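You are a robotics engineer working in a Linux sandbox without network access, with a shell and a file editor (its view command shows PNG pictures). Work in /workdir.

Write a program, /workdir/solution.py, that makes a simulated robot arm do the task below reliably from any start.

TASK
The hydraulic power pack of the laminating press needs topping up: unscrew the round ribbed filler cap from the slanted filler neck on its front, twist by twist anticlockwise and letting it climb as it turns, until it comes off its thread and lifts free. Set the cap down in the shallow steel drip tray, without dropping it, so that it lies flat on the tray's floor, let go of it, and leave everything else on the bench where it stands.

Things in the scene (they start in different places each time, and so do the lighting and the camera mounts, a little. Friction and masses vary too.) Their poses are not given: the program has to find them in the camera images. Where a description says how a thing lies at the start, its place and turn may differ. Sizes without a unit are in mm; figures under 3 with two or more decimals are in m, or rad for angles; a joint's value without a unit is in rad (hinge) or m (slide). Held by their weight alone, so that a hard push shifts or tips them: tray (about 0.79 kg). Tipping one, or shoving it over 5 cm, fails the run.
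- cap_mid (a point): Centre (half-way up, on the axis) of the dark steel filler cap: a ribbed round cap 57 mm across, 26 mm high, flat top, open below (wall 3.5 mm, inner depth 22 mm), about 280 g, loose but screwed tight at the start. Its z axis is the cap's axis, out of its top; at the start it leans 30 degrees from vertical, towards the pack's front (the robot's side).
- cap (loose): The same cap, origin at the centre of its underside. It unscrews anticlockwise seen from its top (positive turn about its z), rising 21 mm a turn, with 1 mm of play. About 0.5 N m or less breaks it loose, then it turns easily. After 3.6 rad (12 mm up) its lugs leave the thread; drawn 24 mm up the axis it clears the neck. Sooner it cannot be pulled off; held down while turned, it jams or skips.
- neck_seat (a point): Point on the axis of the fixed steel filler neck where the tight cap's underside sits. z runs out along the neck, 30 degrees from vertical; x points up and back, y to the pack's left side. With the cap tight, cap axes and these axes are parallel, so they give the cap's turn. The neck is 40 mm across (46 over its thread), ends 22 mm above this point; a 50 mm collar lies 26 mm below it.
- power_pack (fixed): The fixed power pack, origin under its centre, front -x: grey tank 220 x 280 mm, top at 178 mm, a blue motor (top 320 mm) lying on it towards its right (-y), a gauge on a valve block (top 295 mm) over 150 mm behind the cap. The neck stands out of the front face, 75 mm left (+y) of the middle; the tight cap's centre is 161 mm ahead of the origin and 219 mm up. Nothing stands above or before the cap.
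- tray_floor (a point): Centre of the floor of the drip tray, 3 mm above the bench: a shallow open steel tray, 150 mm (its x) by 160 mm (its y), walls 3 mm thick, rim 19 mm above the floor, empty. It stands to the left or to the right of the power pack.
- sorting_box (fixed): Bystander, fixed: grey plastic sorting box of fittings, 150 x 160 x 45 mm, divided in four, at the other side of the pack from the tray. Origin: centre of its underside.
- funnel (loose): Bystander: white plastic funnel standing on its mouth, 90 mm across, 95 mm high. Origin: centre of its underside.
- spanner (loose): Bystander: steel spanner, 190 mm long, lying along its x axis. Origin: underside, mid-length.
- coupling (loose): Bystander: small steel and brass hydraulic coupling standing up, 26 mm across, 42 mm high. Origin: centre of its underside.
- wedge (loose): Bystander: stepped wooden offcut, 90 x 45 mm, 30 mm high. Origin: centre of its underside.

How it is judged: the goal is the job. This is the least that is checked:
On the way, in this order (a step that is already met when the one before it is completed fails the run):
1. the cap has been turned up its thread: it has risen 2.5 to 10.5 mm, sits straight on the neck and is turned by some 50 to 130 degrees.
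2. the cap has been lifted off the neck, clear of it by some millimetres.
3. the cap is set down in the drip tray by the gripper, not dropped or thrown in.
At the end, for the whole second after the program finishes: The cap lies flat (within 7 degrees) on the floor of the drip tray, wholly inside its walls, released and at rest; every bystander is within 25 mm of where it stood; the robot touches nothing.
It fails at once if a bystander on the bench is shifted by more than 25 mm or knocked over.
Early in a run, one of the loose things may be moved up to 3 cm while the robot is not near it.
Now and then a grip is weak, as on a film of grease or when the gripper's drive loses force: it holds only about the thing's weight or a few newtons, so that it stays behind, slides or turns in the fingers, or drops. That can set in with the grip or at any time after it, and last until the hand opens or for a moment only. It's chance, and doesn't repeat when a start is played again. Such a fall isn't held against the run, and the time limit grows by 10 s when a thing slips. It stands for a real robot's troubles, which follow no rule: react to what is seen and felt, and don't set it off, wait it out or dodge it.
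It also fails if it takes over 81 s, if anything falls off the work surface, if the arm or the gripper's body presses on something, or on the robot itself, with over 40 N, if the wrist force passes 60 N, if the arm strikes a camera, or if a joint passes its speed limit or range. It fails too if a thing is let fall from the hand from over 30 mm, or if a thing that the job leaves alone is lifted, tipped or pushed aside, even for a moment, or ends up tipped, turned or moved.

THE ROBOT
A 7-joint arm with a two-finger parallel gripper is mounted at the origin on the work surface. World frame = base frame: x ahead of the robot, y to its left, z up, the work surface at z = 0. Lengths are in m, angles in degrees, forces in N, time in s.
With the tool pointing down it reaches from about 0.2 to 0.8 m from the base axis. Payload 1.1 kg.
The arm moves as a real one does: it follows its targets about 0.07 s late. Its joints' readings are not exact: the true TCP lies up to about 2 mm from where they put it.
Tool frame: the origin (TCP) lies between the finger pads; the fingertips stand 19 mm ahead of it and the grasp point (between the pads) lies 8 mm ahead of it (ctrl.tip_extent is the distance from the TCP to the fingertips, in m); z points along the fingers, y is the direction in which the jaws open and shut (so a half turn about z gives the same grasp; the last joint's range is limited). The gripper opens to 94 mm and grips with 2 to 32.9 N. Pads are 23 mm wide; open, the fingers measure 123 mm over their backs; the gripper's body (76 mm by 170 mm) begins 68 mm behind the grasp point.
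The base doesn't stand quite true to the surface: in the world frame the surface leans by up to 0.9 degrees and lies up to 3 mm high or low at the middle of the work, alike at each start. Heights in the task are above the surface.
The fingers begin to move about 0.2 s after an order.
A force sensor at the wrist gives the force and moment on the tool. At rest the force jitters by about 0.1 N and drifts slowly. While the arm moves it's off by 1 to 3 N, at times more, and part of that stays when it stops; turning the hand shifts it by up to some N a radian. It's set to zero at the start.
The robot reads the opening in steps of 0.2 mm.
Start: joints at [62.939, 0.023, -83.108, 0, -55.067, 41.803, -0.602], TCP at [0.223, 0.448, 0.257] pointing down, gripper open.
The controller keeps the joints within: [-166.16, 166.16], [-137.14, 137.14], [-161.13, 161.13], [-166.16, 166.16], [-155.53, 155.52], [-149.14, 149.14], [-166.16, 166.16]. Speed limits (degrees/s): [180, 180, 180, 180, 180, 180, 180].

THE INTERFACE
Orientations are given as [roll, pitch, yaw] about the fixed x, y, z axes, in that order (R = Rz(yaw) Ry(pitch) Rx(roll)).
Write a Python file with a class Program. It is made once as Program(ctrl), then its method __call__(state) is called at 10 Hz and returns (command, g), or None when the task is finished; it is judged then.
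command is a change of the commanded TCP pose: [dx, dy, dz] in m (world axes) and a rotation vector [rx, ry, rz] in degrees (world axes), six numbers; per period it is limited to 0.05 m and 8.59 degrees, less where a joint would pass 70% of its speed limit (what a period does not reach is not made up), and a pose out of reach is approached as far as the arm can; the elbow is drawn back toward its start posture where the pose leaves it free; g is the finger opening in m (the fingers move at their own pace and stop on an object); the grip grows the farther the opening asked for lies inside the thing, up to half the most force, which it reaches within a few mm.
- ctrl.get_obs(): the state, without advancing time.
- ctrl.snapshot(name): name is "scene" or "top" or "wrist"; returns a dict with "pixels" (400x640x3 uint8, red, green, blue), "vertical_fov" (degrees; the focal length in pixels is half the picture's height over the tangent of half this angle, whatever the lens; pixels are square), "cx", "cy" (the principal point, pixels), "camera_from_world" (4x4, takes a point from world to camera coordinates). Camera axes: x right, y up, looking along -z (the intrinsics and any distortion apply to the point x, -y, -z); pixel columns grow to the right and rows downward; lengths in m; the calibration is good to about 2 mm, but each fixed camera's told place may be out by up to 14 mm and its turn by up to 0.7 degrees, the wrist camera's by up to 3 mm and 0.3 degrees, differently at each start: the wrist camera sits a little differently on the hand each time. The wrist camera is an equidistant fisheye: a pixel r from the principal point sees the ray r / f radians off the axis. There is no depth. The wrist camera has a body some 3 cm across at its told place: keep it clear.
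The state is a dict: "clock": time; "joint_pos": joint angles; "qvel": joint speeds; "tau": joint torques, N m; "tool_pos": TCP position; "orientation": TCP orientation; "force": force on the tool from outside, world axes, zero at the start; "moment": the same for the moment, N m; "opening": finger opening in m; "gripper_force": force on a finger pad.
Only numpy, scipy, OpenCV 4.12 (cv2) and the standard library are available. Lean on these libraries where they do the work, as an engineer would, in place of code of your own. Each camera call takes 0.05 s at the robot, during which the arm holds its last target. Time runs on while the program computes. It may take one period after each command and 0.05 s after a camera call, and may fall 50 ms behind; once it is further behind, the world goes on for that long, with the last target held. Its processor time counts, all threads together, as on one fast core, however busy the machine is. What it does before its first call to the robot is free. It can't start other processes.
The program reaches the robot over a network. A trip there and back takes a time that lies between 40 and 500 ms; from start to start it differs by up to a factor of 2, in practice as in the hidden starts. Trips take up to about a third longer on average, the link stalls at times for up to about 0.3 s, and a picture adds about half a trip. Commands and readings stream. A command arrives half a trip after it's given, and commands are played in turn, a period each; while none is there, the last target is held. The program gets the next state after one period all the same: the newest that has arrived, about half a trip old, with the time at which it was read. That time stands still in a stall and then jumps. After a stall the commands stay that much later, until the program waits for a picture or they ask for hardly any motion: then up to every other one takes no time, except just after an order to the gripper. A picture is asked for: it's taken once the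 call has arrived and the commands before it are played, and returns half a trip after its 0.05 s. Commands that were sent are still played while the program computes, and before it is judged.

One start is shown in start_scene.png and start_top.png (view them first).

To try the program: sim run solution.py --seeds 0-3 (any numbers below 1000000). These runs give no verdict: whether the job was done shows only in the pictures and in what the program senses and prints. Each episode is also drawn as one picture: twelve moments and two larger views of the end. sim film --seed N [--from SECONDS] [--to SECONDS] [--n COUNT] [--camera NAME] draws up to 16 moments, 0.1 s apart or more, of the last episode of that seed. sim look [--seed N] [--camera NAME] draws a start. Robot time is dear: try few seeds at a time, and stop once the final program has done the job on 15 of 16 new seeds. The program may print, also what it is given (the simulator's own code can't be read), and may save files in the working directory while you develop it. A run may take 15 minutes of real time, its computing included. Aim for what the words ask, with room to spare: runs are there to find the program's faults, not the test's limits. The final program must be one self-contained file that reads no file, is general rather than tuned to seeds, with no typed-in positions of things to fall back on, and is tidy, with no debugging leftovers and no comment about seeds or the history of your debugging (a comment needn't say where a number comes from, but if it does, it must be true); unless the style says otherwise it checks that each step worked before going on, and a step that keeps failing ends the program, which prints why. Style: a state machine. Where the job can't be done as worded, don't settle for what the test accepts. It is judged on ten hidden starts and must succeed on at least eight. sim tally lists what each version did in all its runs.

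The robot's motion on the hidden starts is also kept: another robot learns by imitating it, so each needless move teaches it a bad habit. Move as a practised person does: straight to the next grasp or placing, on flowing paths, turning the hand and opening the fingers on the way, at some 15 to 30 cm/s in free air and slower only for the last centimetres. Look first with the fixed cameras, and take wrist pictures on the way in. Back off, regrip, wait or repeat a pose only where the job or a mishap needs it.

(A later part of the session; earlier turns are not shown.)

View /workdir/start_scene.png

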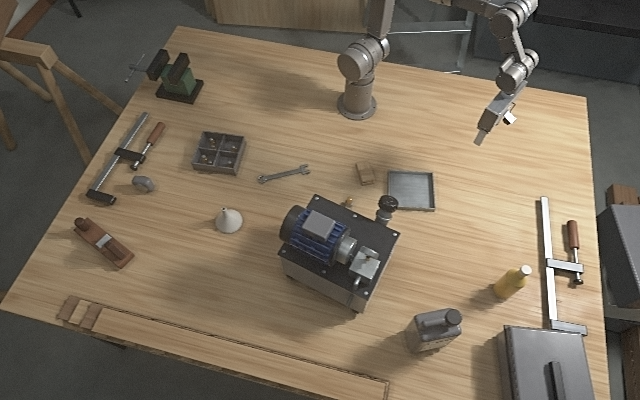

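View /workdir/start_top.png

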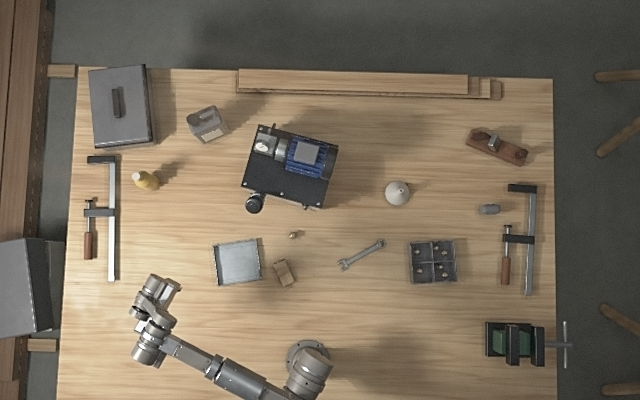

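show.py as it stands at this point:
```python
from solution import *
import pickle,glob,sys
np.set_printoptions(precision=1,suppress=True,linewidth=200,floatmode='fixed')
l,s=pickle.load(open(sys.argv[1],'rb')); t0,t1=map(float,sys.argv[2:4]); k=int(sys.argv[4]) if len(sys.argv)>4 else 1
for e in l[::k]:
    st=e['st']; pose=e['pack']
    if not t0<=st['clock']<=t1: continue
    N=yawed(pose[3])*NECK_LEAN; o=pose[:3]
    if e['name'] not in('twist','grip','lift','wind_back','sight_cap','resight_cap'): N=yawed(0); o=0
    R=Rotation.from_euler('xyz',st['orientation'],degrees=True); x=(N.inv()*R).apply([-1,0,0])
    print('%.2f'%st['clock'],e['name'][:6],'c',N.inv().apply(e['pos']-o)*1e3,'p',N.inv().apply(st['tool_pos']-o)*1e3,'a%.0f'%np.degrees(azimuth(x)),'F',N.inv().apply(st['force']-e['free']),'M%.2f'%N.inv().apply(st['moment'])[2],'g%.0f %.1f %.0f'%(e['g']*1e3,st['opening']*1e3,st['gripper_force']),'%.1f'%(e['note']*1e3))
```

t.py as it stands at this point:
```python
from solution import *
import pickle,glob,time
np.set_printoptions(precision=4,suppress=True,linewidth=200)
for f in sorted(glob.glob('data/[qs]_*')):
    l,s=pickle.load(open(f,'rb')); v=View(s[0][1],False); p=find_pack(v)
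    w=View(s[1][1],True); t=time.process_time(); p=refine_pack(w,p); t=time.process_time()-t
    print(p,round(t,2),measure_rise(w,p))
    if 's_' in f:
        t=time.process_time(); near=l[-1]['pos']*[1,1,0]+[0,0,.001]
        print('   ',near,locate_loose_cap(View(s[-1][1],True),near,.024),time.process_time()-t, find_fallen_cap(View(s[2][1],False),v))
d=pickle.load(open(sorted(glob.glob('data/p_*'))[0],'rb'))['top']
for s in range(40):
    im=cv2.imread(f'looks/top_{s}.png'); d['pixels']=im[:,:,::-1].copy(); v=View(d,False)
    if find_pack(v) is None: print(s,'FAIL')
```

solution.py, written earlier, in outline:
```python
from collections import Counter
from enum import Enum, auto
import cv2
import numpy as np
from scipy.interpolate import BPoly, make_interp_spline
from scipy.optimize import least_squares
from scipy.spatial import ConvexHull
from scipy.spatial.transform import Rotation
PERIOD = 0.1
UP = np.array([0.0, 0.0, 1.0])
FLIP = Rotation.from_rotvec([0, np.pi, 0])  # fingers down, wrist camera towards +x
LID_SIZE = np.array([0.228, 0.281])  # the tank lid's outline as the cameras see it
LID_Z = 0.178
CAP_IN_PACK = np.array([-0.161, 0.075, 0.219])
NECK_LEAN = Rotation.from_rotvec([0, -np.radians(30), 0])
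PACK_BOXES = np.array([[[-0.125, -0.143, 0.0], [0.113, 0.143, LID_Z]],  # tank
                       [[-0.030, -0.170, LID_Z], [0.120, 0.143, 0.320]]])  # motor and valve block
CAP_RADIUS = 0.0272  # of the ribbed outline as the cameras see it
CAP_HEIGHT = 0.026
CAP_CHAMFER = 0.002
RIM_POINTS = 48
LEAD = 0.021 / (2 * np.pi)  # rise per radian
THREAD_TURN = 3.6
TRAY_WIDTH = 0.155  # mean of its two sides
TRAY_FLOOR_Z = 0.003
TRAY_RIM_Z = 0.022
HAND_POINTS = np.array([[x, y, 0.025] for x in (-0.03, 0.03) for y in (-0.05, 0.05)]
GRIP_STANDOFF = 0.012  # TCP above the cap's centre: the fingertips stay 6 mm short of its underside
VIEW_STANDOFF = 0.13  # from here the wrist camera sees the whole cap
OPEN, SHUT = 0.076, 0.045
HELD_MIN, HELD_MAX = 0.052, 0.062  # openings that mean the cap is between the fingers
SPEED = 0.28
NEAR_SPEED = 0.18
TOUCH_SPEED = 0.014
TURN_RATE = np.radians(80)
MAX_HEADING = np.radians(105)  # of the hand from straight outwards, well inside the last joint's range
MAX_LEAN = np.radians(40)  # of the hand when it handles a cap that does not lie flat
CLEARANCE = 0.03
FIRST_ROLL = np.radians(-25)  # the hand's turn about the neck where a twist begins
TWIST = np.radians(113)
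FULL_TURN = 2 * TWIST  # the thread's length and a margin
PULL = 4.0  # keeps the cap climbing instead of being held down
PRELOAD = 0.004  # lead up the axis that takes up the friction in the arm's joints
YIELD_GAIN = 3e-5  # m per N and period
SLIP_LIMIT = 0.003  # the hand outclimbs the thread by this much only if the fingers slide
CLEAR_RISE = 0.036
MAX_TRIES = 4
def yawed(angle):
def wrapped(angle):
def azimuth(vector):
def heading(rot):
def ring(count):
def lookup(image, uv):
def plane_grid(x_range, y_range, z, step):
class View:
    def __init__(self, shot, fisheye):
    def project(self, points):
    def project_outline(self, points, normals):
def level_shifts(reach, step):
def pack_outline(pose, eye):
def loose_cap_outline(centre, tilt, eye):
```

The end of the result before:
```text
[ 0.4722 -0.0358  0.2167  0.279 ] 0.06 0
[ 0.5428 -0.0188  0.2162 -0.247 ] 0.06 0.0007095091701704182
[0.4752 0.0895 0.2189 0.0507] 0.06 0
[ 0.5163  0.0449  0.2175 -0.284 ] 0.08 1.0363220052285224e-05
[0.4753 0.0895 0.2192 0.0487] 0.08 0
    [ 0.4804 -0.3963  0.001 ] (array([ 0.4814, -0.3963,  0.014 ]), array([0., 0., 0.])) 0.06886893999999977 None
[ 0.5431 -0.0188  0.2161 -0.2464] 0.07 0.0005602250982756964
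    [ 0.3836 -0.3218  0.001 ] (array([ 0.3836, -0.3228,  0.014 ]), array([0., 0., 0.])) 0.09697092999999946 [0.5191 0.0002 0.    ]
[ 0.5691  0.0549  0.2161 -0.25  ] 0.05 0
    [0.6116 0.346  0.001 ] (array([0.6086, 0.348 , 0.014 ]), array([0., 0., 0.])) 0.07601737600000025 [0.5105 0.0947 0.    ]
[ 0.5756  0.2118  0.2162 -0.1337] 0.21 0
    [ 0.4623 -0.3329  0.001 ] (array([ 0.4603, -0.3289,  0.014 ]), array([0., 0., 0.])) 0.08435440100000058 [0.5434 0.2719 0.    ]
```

```bash
cd /workdir; cat solution.py wrap.txt > dev.py; sim run dev.py --seeds 6-11 | grep -v drawn; python3 plot.py 6
```

View /workdir/m.png

View /workdir/m2.png

```text
seed 6: ran (20.37 s, 0.2 s of it while the program computed)
  peaks (forces smoothed over 0.04 s; joint_speed as a share of its limit): {'wrist_N': 24.02, 'joint_speed': 0.37}
  printed:
    The cap lies in the tray.
    data/s_0.486_-0.025.pkl tray [ 0.347 -0.409  0.003] err [ 0.001  0.011 -0.   ]
seed 7: ran (41.29 s, 0.47 s of it while the program computed)
  peaks (forces smoothed over 0.04 s; joint_speed as a share of its limit): {'wrist_N': 14.35, 'joint_speed': 0.4}
  printed:
    10.0 s: the cap slipped in the fingers
    25.8 s: the cap does not lie flat in the tray
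    32.7 s: the cap does not lie flat in the tray
    The cap lies in the tray.
    data/s_0.544_0.043.pkl tray [0.427 0.472 0.003] err [-0.004  0.006 -0.001]
seed 8: ran (20.8 s, 0.38 s of it while the program computed)
  peaks (forces smoothed over 0.04 s; joint_speed as a share of its limit): {'wrist_N': 19.18, 'joint_speed': 0.37}
  printed:
    The cap lies in the tray.
    data/s_0.527_-0.002.pkl tray [ 0.442 -0.495  0.003] err [-0.003  0.01  -0.002]
seed 9: ran (19.52 s, 0.23 s of it while the program computed)
  peaks (forces smoothed over 0.04 s; joint_speed as a share of its limit): {'wrist_N': 20.14, 'joint_speed': 0.36}
  printed:
    The cap lies in the tray.
    data/s_0.514_0.040.pkl tray [ 0.462 -0.309  0.003] err [-0.016 -0.005 -0.001]
seed 10: ran (19.0 s, 0.08 s of it while the program computed)
  peaks (forces smoothed over 0.04 s; joint_speed as a share of its limit): {'wrist_N': 17.43, 'joint_speed': 0.37}
  printed:
    The cap lies in the tray.
    data/s_0.564_0.127.pkl tray [0.528 0.477 0.003] err [ 0.003 -0.    -0.002]
seed 11: ran (20.59 s, 0.27 s of it while the program computed)
  peaks (forces smoothed over 0.04 s; joint_speed as a share of its limit): {'wrist_N': 22.58, 'joint_speed': 0.37}
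  printed:
    The cap lies in the tray.
    data/s_0.514_-0.012.pkl tray [0.36  0.46  0.003] err [ 0.017  0.003 -0.004]
6 run
data/s_0.527_-0.002.pkl release at [ 0.4388 -0.4852  0.0261] capz 0.217 j7 -115.0 7.0 setdown s 1.2
data/s_0.514_0.040.pkl release at [ 0.4466 -0.3144  0.0281] capz 0.2179 j7 -112.0 16.0 setdown s 1.1
data/s_0.486_-0.025.pkl release at [ 0.3476 -0.3989  0.0294] capz 0.2189 j7 -111.0 26.0 setdown s 1.2
data/s_0.564_0.127.pkl release at [0.531  0.4772 0.0282] capz 0.2168 j7 -48.0 66.0 setdown s 1.0
data/s_0.544_0.043.pkl release at [0.4241 0.4785 0.0293] capz 0.218 j7 -65.0 49.0 setdown s 1.7
data/s_0.514_-0.012.pkl release at [0.3773 0.4636 0.0306] capz 0.2153 j7 -62.0 52.0 setdown s 0.8
```

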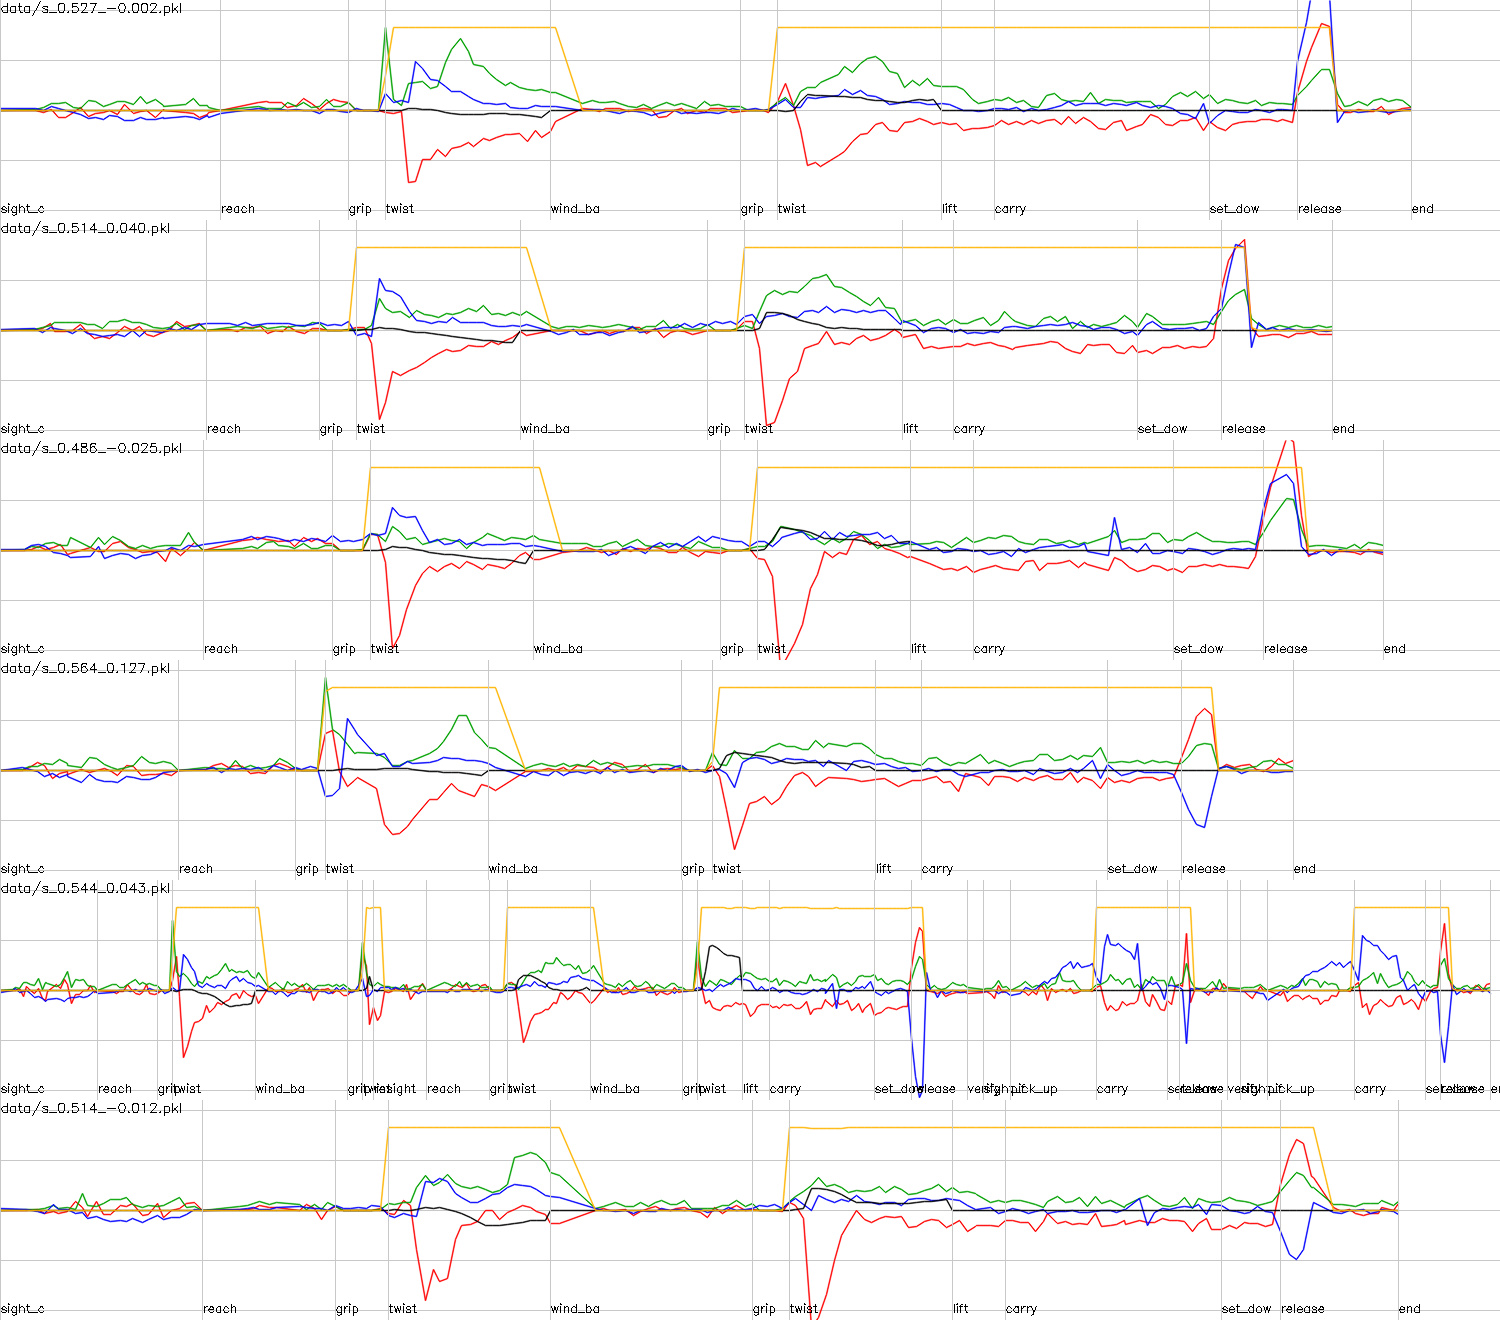

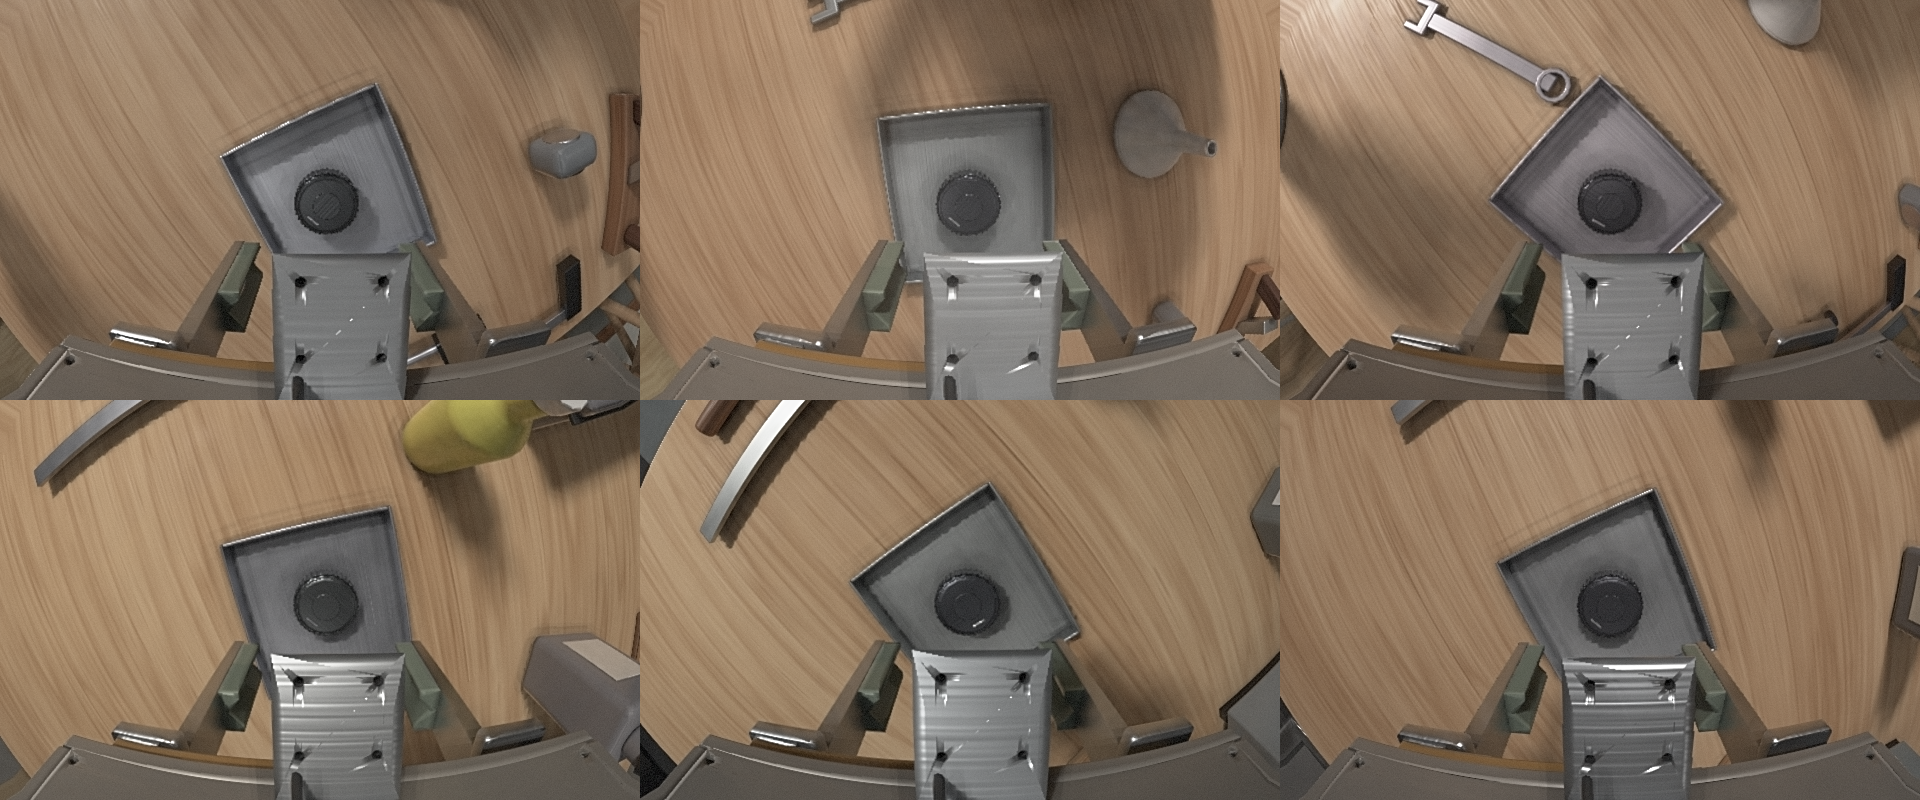

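```bash
cd /workdir; python3 show.py data/s_0.544_0.043.pkl 9.3 11; python3 show.py data/s_0.544_0.043.pkl 13.6 15.2;  python3 show.py data/s_0.486_-0.025.pkl 9.5 13; python3 show.py data/s_0.486_-0.025.pkl 15.5 18; cat > t.py <<'E'
from solution import *
import solution as S
import pickle,glob,time
np.set_printoptions(precision=4,suppress=True,linewidth=200)
l,s=pickle.load(open('data/s_0.544_0.043.pkl','rb')); r=[]
print([(x[0],x[2]) for x in s])
w=[x for x in s if x[0]=='wrist']
print(measure_rise(View(w[1][1],True),l[-1]['pack']))
for x in w[:6]:
    r.append(cv2.resize(x[1]['pixels'][120:270,240:440,::-1],None,fx=3,fy=3,interpolation=cv2.INTER_CUBIC))
    if x[2]>20: print(locate_loose_cap(View(x[1],True),np.array([.424,.478,.002]),.024))
cv2.imwrite('m.png',np.vstack([np.hstack(r[:3]),np.hstack(r[3:])]))
E
python3 t.py
```

View /workdir/m.png

```text
9.37 grip c [-0.9 -2.0 18.6] p [ 2.1  0.5 21.7] a-25 F [0.0 0.0 0.0] M0.01 g45 76.0 0 0.0
9.46 grip c [-0.9 -2.0 18.6] p [ 1.3  0.4 21.1] a-25 F [0.0 0.0 0.0] M0.01 g45 76.0 0 0.0
9.57 grip c [-0.9 -2.0 18.6] p [ 0.2  0.2 20.2] a-25 F [0.0 0.0 0.0] M-0.02 g45 74.4 0 0.0
9.67 twist c [-1.1 -2.2 24.1] p [-1.5 -1.6 19.8] a-25 F [-5.6 -7.7  7.2] M-0.05 g45 58.8 4 0.0
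9.77 twist c [-1.2 -2.3 24.4] p [-1.4 -1.8 19.9] a-25 F [-2.5 -2.4  4.8] M0.03 g45 58.0 16 0.2
9.85 twist c [-1.2 -2.3 24.5] p [-0.7 -1.7 21.1] a-25 F [-1.0 -0.0 -7.0] M0.02 g45 58.0 16 1.3
9.96 resigh c [ 0.1 -2.3 24.3] p [ 0.1 -2.3 24.3] a-25 F [-0.3 -0.7 -3.5] M-0.00 g76 57.8 16 0.0
10.07 resigh c [ 0.1 -2.3 24.3] p [ 0.0 -2.4 24.5] a-22 F [ 0.9 -1.1 -6.1] M0.01 g76 57.8 16 0.0
10.16 resigh c [ 0.1 -2.3 24.3] p [ 0.0 -2.4 24.5] a-21 F [ 0.6 -0.8 -5.0] M-0.01 g76 57.8 16 0.0
10.27 resigh c [ 0.1 -2.3 24.3] p [-0.2 -2.4 24.5] a-21 F [-0.6 -0.1 -0.2] M-0.01 g76 59.2 0 0.0
10.37 resigh c [ 0.1 -2.3 27.4] p [-0.8 -2.7 24.5] a-21 F [-0.3 -0.6 -0.5] M-0.01 g76 72.5 0 0.0
10.45 resigh c [ 0.0 -2.2 36.4] p [-0.1 -2.6 25.1] a-21 F [ 0.4 -0.3 -0.2] M-0.00 g76 75.4 0 0.0
10.56 resigh c [-0.0 -2.2 50.0] p [ 0.1 -2.9 26.1] a-21 F [ 0.4 -0.2  0.3] M-0.01 g76 76.0 0 0.0
10.67 resigh c [-0.1 -2.2 66.3] p [-1.4 -4.4 30.3] a-21 F [-0.0 -0.3  0.1] M-0.00 g76 76.0 0 0.0
10.75 resigh c [-0.3 -2.2 83.2] p [-1.3 -4.2 40.1] a-22 F [-0.8 -0.8 -0.3] M-0.00 g76 76.0 0 0.0
10.85 resigh c [ -0.4  -2.1 100.0] p [-0.2 -3.0 56.7] a-22 F [-0.1 -0.0  1.2] M0.00 g76 76.0 0 0.0
10.96 resigh c [ -0.6  -2.1 116.3] p [ 0.3 -1.6 76.2] a-23 F [ 0.1  0.3 -1.9] M-0.00 g76 76.0 0 0.0
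13.63 twist c [-1.0 -2.0 21.0] p [-0.6 -1.7 16.6] a-25 F [-1.1 -0.4  1.5] M-0.01 g45 57.6 16 -0.0
13.74 twist c [-1.0 -2.0 21.3] p [-0.6 -1.7 16.6] a-25 F [-1.1 -0.4  0.9] M-0.00 g45 57.6 16 0.0
13.84 twist c [-1.0 -2.0 21.6] p [-0.7 -2.0 17.6] a-25 F [-0.1 -0.0 -3.3] M-0.01 g45 57.6 16 1.1
13.95 twist c [-1.0 -2.1 21.7] p [-0.7 -2.2 18.2] a-23 F [  1.6  -0.7 -10.6] M-0.02 g45 57.6 16 1.5
14.05 twist c [-0.9 -2.1 21.9] p [-0.7 -2.3 18.4] a-19 F [ 2.6 -0.9 -9.0] M-0.02 g45 57.6 16 1.4
14.14 twist c [-0.8 -2.1 22.2] p [-0.6 -2.3 18.6] a-14 F [ 3.4 -0.1 -6.3] M-0.01 g45 57.6 16 1.4
14.25 twist c [-0.7 -2.1 22.6] p [-0.6 -2.4 18.9] a-8 F [ 3.6 -0.1 -4.9] M-0.03 g45 57.6 16 1.3
14.35 twist c [-0.6 -2.1 22.9] p [-0.6 -2.4 19.0] a-1 F [ 3.8  0.9 -4.7] M-0.02 g45 57.6 16 1.1
14.45 twist c [-0.5 -2.0 23.3] p [-0.6 -2.4 19.2] a5 F [ 3.0  1.7 -4.4] M-0.02 g45 57.6 16 0.9
14.55 twist c [-0.4 -1.9 23.7] p [-0.9 -1.9 19.3] a12 F [ 3.7  4.0 -4.0] M-0.01 g45 57.6 16 0.6
14.64 twist c [-0.3 -1.8 24.1] p [-1.1 -1.7 19.3] a18 F [ 3.1  4.2 -3.9] M-0.03 g45 57.6 16 0.3
14.75 twist c [-0.2 -1.6 24.5] p [-1.5 -1.5 19.5] a25 F [ 2.5  4.6 -2.5] M-0.03 g45 57.6 16 0.0
14.85 twist c [-0.1 -1.5 24.9] p [-1.6 -1.5 19.9] a31 F [ 4.1  5.0 -2.7] M-0.02 g45 57.6 16 0.0
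14.94 twist c [ 0.0 -1.4 25.4] p [-1.7 -1.6 20.2] a37 F [ 3.7  4.2 -0.6] M-0.03 g45 57.6 16 -0.0
15.04 twist c [ 0.1 -1.2 25.9] p [-1.7 -1.8 20.5] a44 F [ 2.8  4.0 -0.9] M-0.04 g45 57.6 16 -0.0
15.14 twist c [ 0.2 -1.1 26.3] p [-1.7 -1.9 20.9] a50 F [ 2.9  4.2 -1.8] M-0.03 g45 57.6 16 -0.0
9.56 wind_b c [-0.6 -0.2 18.6] p [-0.5  1.1 19.5] a-18 F [ 0.4  0.1 -0.6] M-0.06 g76 76.0 0 0.0
9.67 grip c [-0.6 -0.2 18.6] p [-0.4  1.1 19.5] a-22 F [ 0.4  0.5 -0.8] M-0.04 g45 76.0 0 0.0
9.78 grip c [-0.6 -0.2 18.6] p [-0.4  1.1 19.5] a-24 F [0.0 0.0 0.0] M-0.04 g45 76.0 0 0.0
9.88 grip c [-0.6 -0.2 18.6] p [ 0.2  1.1 19.6] a-25 F [0.0 0.0 0.0] M-0.04 g45 76.0 0 0.0
9.96 grip c [-0.6 -0.2 18.6] p [ 0.5  1.1 19.6] a-25 F [0.0 0.0 0.0] M-0.04 g45 76.0 0 0.0
10.07 grip c [-0.6 -0.2 18.6] p [ 0.8  0.3 19.7] a-25 F [0.2 0.1 0.2] M-0.01 g45 63.4 0 0.0
10.17 twist c [-0.6 -0.2 24.1] p [ 1.2  0.3 20.1] a-25 F [ 0.0  0.7 -1.7] M-0.04 g45 57.8 16 0.0
10.27 twist c [-0.6 -0.1 24.3] p [ 1.2  0.3 20.1] a-25 F [-0.1  0.6 -2.0] M-0.03 g45 57.8 16 0.0
10.37 twist c [-0.6 -0.1 24.4] p [ 1.0 -0.2 21.1] a-25 F [-1.7  0.1 -5.4] M-0.01 g45 57.8 16 1.1
10.47 twist c [-0.5 -0.1 24.1] p [ 1.0 -0.4 22.3] a-25 F [  4.7   0.0 -23.6] M-0.04 g45 57.8 16 2.2
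10.48 twist c [-0.3 -0.1 23.8] p [ 1.0 -0.4 22.3] a-25 F [  4.7   0.1 -23.4] M-0.05 g45 57.8 16 2.2
10.67 twist c [-0.2 -0.2 23.7] p [ 1.0 -0.8 22.4] a-21 F [  3.7  -1.8 -18.7] M-0.07 g45 57.8 16 2.1
10.78 twist c [-0.2 -0.3 23.8] p [ 1.0 -0.9 22.5] a-18 F [  2.7  -2.2 -14.9] M-0.07 g45 57.8 16 2.0
10.88 twist c [-0.1 -0.3 24.1] p [ 1.1 -0.8 22.6] a-13 F [ 2.6 -1.1 -7.8] M-0.04 g45 57.8 16 1.8
10.97 twist c [-0.0 -0.3 24.4] p [ 1.1 -0.8 22.6] a-7 F [ 1.8 -0.6 -4.8] M-0.05 g45 57.8 16 1.5
11.07 twist c [-0.0 -0.3 24.9] p [ 0.9 -0.8 22.6] a-1 F [-0.3  1.0 -0.2] M-0.08 g45 57.8 16 1.2
11.18 twist c [ 0.0 -0.3 25.4] p [ 0.8 -0.8 23.1] a6 F [ 2.2  0.5 -1.5] M-0.04 g45 57.8 16 1.2
11.27 twist c [ 0.1 -0.2 25.9] p [ 0.9 -0.8 23.3] a12 F [ 1.1  1.1 -0.4] M-0.07 g45 57.8 16 1.1
11.37 twist c [ 0.1 -0.2 26.3] p [ 0.9 -0.8 23.7] a19 F [ 0.8  2.2 -0.9] M-0.06 g45 57.8 16 1.1
11.46 twist c [ 0.1 -0.1 26.9] p [ 0.7 -0.8 24.0] a25 F [1.4 3.4 2.1] M-0.06 g45 57.8 16 1.0
11.56 twist c [ 0.1  0.0 27.5] p [ 0.1 -0.8 24.3] a31 F [0.7 2.9 2.9] M-0.06 g45 57.6 16 0.9
11.67 twist c [ 0.2  0.1 28.0] p [-1.0 -0.9 24.5] a38 F [0.2 1.8 1.1] M-0.06 g45 57.6 16 0.7
11.78 twist c [ 0.2  0.1 28.6] p [-1.5 -1.0 24.7] a45 F [0.4 0.0 1.8] M-0.07 g45 57.4 16 0.5
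11.87 twist c [ 0.2  0.1 29.1] p [-1.3 -0.9 25.0] a51 F [0.8 0.6 0.3] M-0.04 g45 57.4 16 0.4
11.97 twist c [ 0.2  0.1 29.5] p [-1.1 -0.9 25.4] a58 F [ 0.3 -0.3 -0.0] M-0.06 g45 57.2 16 0.5
12.07 twist c [ 0.2  0.1 29.9] p [-0.9 -1.0 26.0] a65 F [ 0.3 -0.6 -0.6] M-0.03 g45 57.0 16 0.7
12.18 twist c [ 0.2  0.1 30.1] p [-0.8 -1.0 26.5] a71 F [ 1.3 -0.4 -1.5] M-0.03 g45 57.0 16 0.8
12.22 twist c [ 0.3  0.0 30.3] p [-0.8 -1.0 26.7] a74 F [ 0.9 -0.7 -1.3] M-0.03 g45 57.0 16 0.9
12.22 lift c [ 0.3  0.0 31.3] p [-0.8 -1.0 26.7] a74 F [ 0.9 -0.7 -1.3] M-0.03 g45 57.0 16 0.0
12.47 lift c [ 0.3  0.0 33.3] p [-0.6 -1.0 27.5] a86 F [ 1.2 -0.2 -2.7] M-0.00 g45 57.0 16 0.0
12.57 lift c [ 0.4  0.0 36.3] p [-0.6 -1.0 27.8] a88 F [ 1.7 -0.2 -3.4] M-0.01 g45 57.0 16 0.0
12.66 lift c [ 0.4  0.0 40.3] p [-0.5 -1.0 28.8] a88 F [ 1.6 -0.1 -3.8] M0.01 g45 57.0 16 0.0
12.77 lift c [ 0.4 -0.0 45.3] p [-0.4 -0.3 31.3] a88 F [ 0.5 -0.2 -3.7] M0.01 g45 57.0 16 0.0
12.86 lift c [ 0.4  0.0 50.3] p [-0.9  0.2 34.0] a88 F [-1.1  0.5 -4.1] M-0.01 g45 57.0 16 0.0
12.97 lift c [ 0.3  0.0 55.3] p [-1.4  0.5 38.0] a88 F [-2.4  0.4 -3.4] M-0.00 g45 57.0 16 0.0
15.57 carry c [ 347.6 -398.6   42.7] p [ 350.8 -387.8  137.6] a58 F [-1.1  0.8 -4.5] M-0.00 g45 57.0 16 0.0
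15.68 carry c [ 347.6 -398.6   38.9] p [ 349.5 -394.3  112.5] a57 F [ 1.1  0.9 -4.0] M0.01 g45 57.0 16 0.0
15.76 set_do c [ 347.6 -398.6   37.5] p [ 349.9 -398.9   95.2] a56 F [-0.0 -0.4 -4.2] M-0.01 g45 57.0 16 0.0
15.87 set_do c [ 347.6 -398.6   36.1] p [ 351.8 -401.7   74.1] a56 F [ 0.9 -1.2 -4.7] M-0.00 g45 57.0 16 0.0
15.96 set_do c [ 347.6 -398.6   34.7] p [ 349.7 -400.0   56.9] a56 F [-0.6  0.5 -4.2] M0.00 g45 57.0 16 0.0
16.07 set_do c [ 347.6 -398.6   33.3] p [ 348.1 -398.6   44.0] a56 F [-1.0  1.4 -4.5] M0.01 g45 57.0 16 0.0
16.17 set_do c [ 347.6 -398.6   31.9] p [ 347.9 -398.8   40.3] a56 F [-0.5  0.4 -3.8] M0.01 g45 57.0 16 0.0
16.27 set_do c [ 347.6 -398.6   30.5] p [ 348.2 -399.4   39.3] a56 F [ 0.3  0.2 -3.7] M0.02 g45 57.0 16 0.0
16.37 set_do c [ 347.6 -398.6   29.1] p [ 348.1 -399.3   37.9] a56 F [ 0.0  0.4 -3.5] M0.02 g45 57.0 16 0.0
16.48 set_do c [ 347.6 -398.6   27.7] p [ 347.7 -398.9   35.8] a56 F [ 0.4  0.5 -3.5] M0.00 g45 57.0 16 0.0
16.56 set_do c [ 347.6 -398.6   26.3] p [ 347.6 -398.8   34.2] a56 F [ 0.5  0.7 -3.6] M-0.00 g45 57.0 16 0.0
16.68 set_do c [ 347.6 -398.6   24.9] p [ 347.5 -398.7   32.4] a56 F [ 0.6  0.8 -3.8] M0.00 g45 57.0 16 0.0
16.76 set_do c [ 347.6 -398.6   23.5] p [ 347.4 -398.7   31.1] a56 F [ 0.4  0.1 -4.0] M-0.01 g45 57.0 16 0.0
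16.86 set_do c [ 347.6 -398.6   22.1] p [ 347.4 -398.7   29.8] a56 F [ 0.3  0.9 -1.4] M0.02 g45 57.0 16 0.0
16.96 releas c [ 347.6 -398.9   30.4] p [ 347.6 -398.9   29.4] a56 F [-0.5  1.8  7.2] M-0.02 g76 57.0 16 0.0
17.05 releas c [ 347.6 -398.9   30.4] p [ 347.7 -399.1   29.3] a56 F [-1.4  2.3 13.5] M-0.04 g76 57.0 16 0.0
17.05 releas c [ 347.6 -398.9   30.4] p [ 347.7 -399.1   29.3] a56 F [-1.4  2.3 13.5] M-0.04 g76 57.0 16 0.0
17.27 releas c [ 347.6 -398.9   30.4] p [ 348.7 -400.2   28.7] a56 F [-2.6  4.0 24.3] M0.02 g76 57.0 17 0.0
17.36 releas c [ 347.6 -398.9   30.4] p [ 349.0 -400.5   28.6] a56 F [-2.2  3.4 23.6] M0.01 g76 57.0 17 0.0
17.47 releas c [ 347.6 -398.9   30.4] p [ 348.9 -400.5   28.7] a56 F [0.2 0.6 8.0] M0.01 g76 57.0 17 0.0
17.57 releas c [ 347.6 -398.9   33.5] p [ 348.5 -399.9   28.4] a56 F [ 0.6  0.6 -1.2] M0.01 g76 68.1 0 0.0
17.67 releas c [ 347.6 -398.9   42.4] p [ 347.6 -398.9   28.3] a56 F [-0.2  0.8 -0.6] M0.01 g76 75.0 0 0.0
17.77 releas c [ 347.6 -398.9   55.8] p [ 347.1 -398.3   28.2] a56 F [ 0.2  0.9 -0.1] M0.00 g76 75.8 0 0.0
17.88 releas c [ 347.6 -398.9   71.7] p [ 346.7 -397.8   28.2] a56 F [ 0.4  0.7 -0.3] M0.02 g76 76.0 0 0.0
17.98 releas c [ 347.6 -398.9   88.2] p [ 346.1 -397.2   28.9] a56 F [-0.1  0.4 -0.4] M-0.00 g76 76.0 0 0.0
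[('top', 0.1083), ('wrist', 2.8333), ('top', 7.0583), ('wrist', 11.7417), ('top', 16.0083), ('wrist', 26.0667), ('wrist', 27.0917), ('wrist', 32.9417), ('wrist', 33.9833), ('wrist', 39.8917)]
0.004262208572490193
(array([0.424 , 0.481 , 0.0253]), array([0.    , 0.4363, 0.    ]))
(array([0.425 , 0.48  , 0.0253]), array([-0.3085,  0.3085,  0.    ]))
(array([0.423, 0.479, 0.015]), array([0., 0., 0.]))
(array([0.424 , 0.479 , 0.0253]), array([-0.4363,  0.    ,  0.    ]))
```

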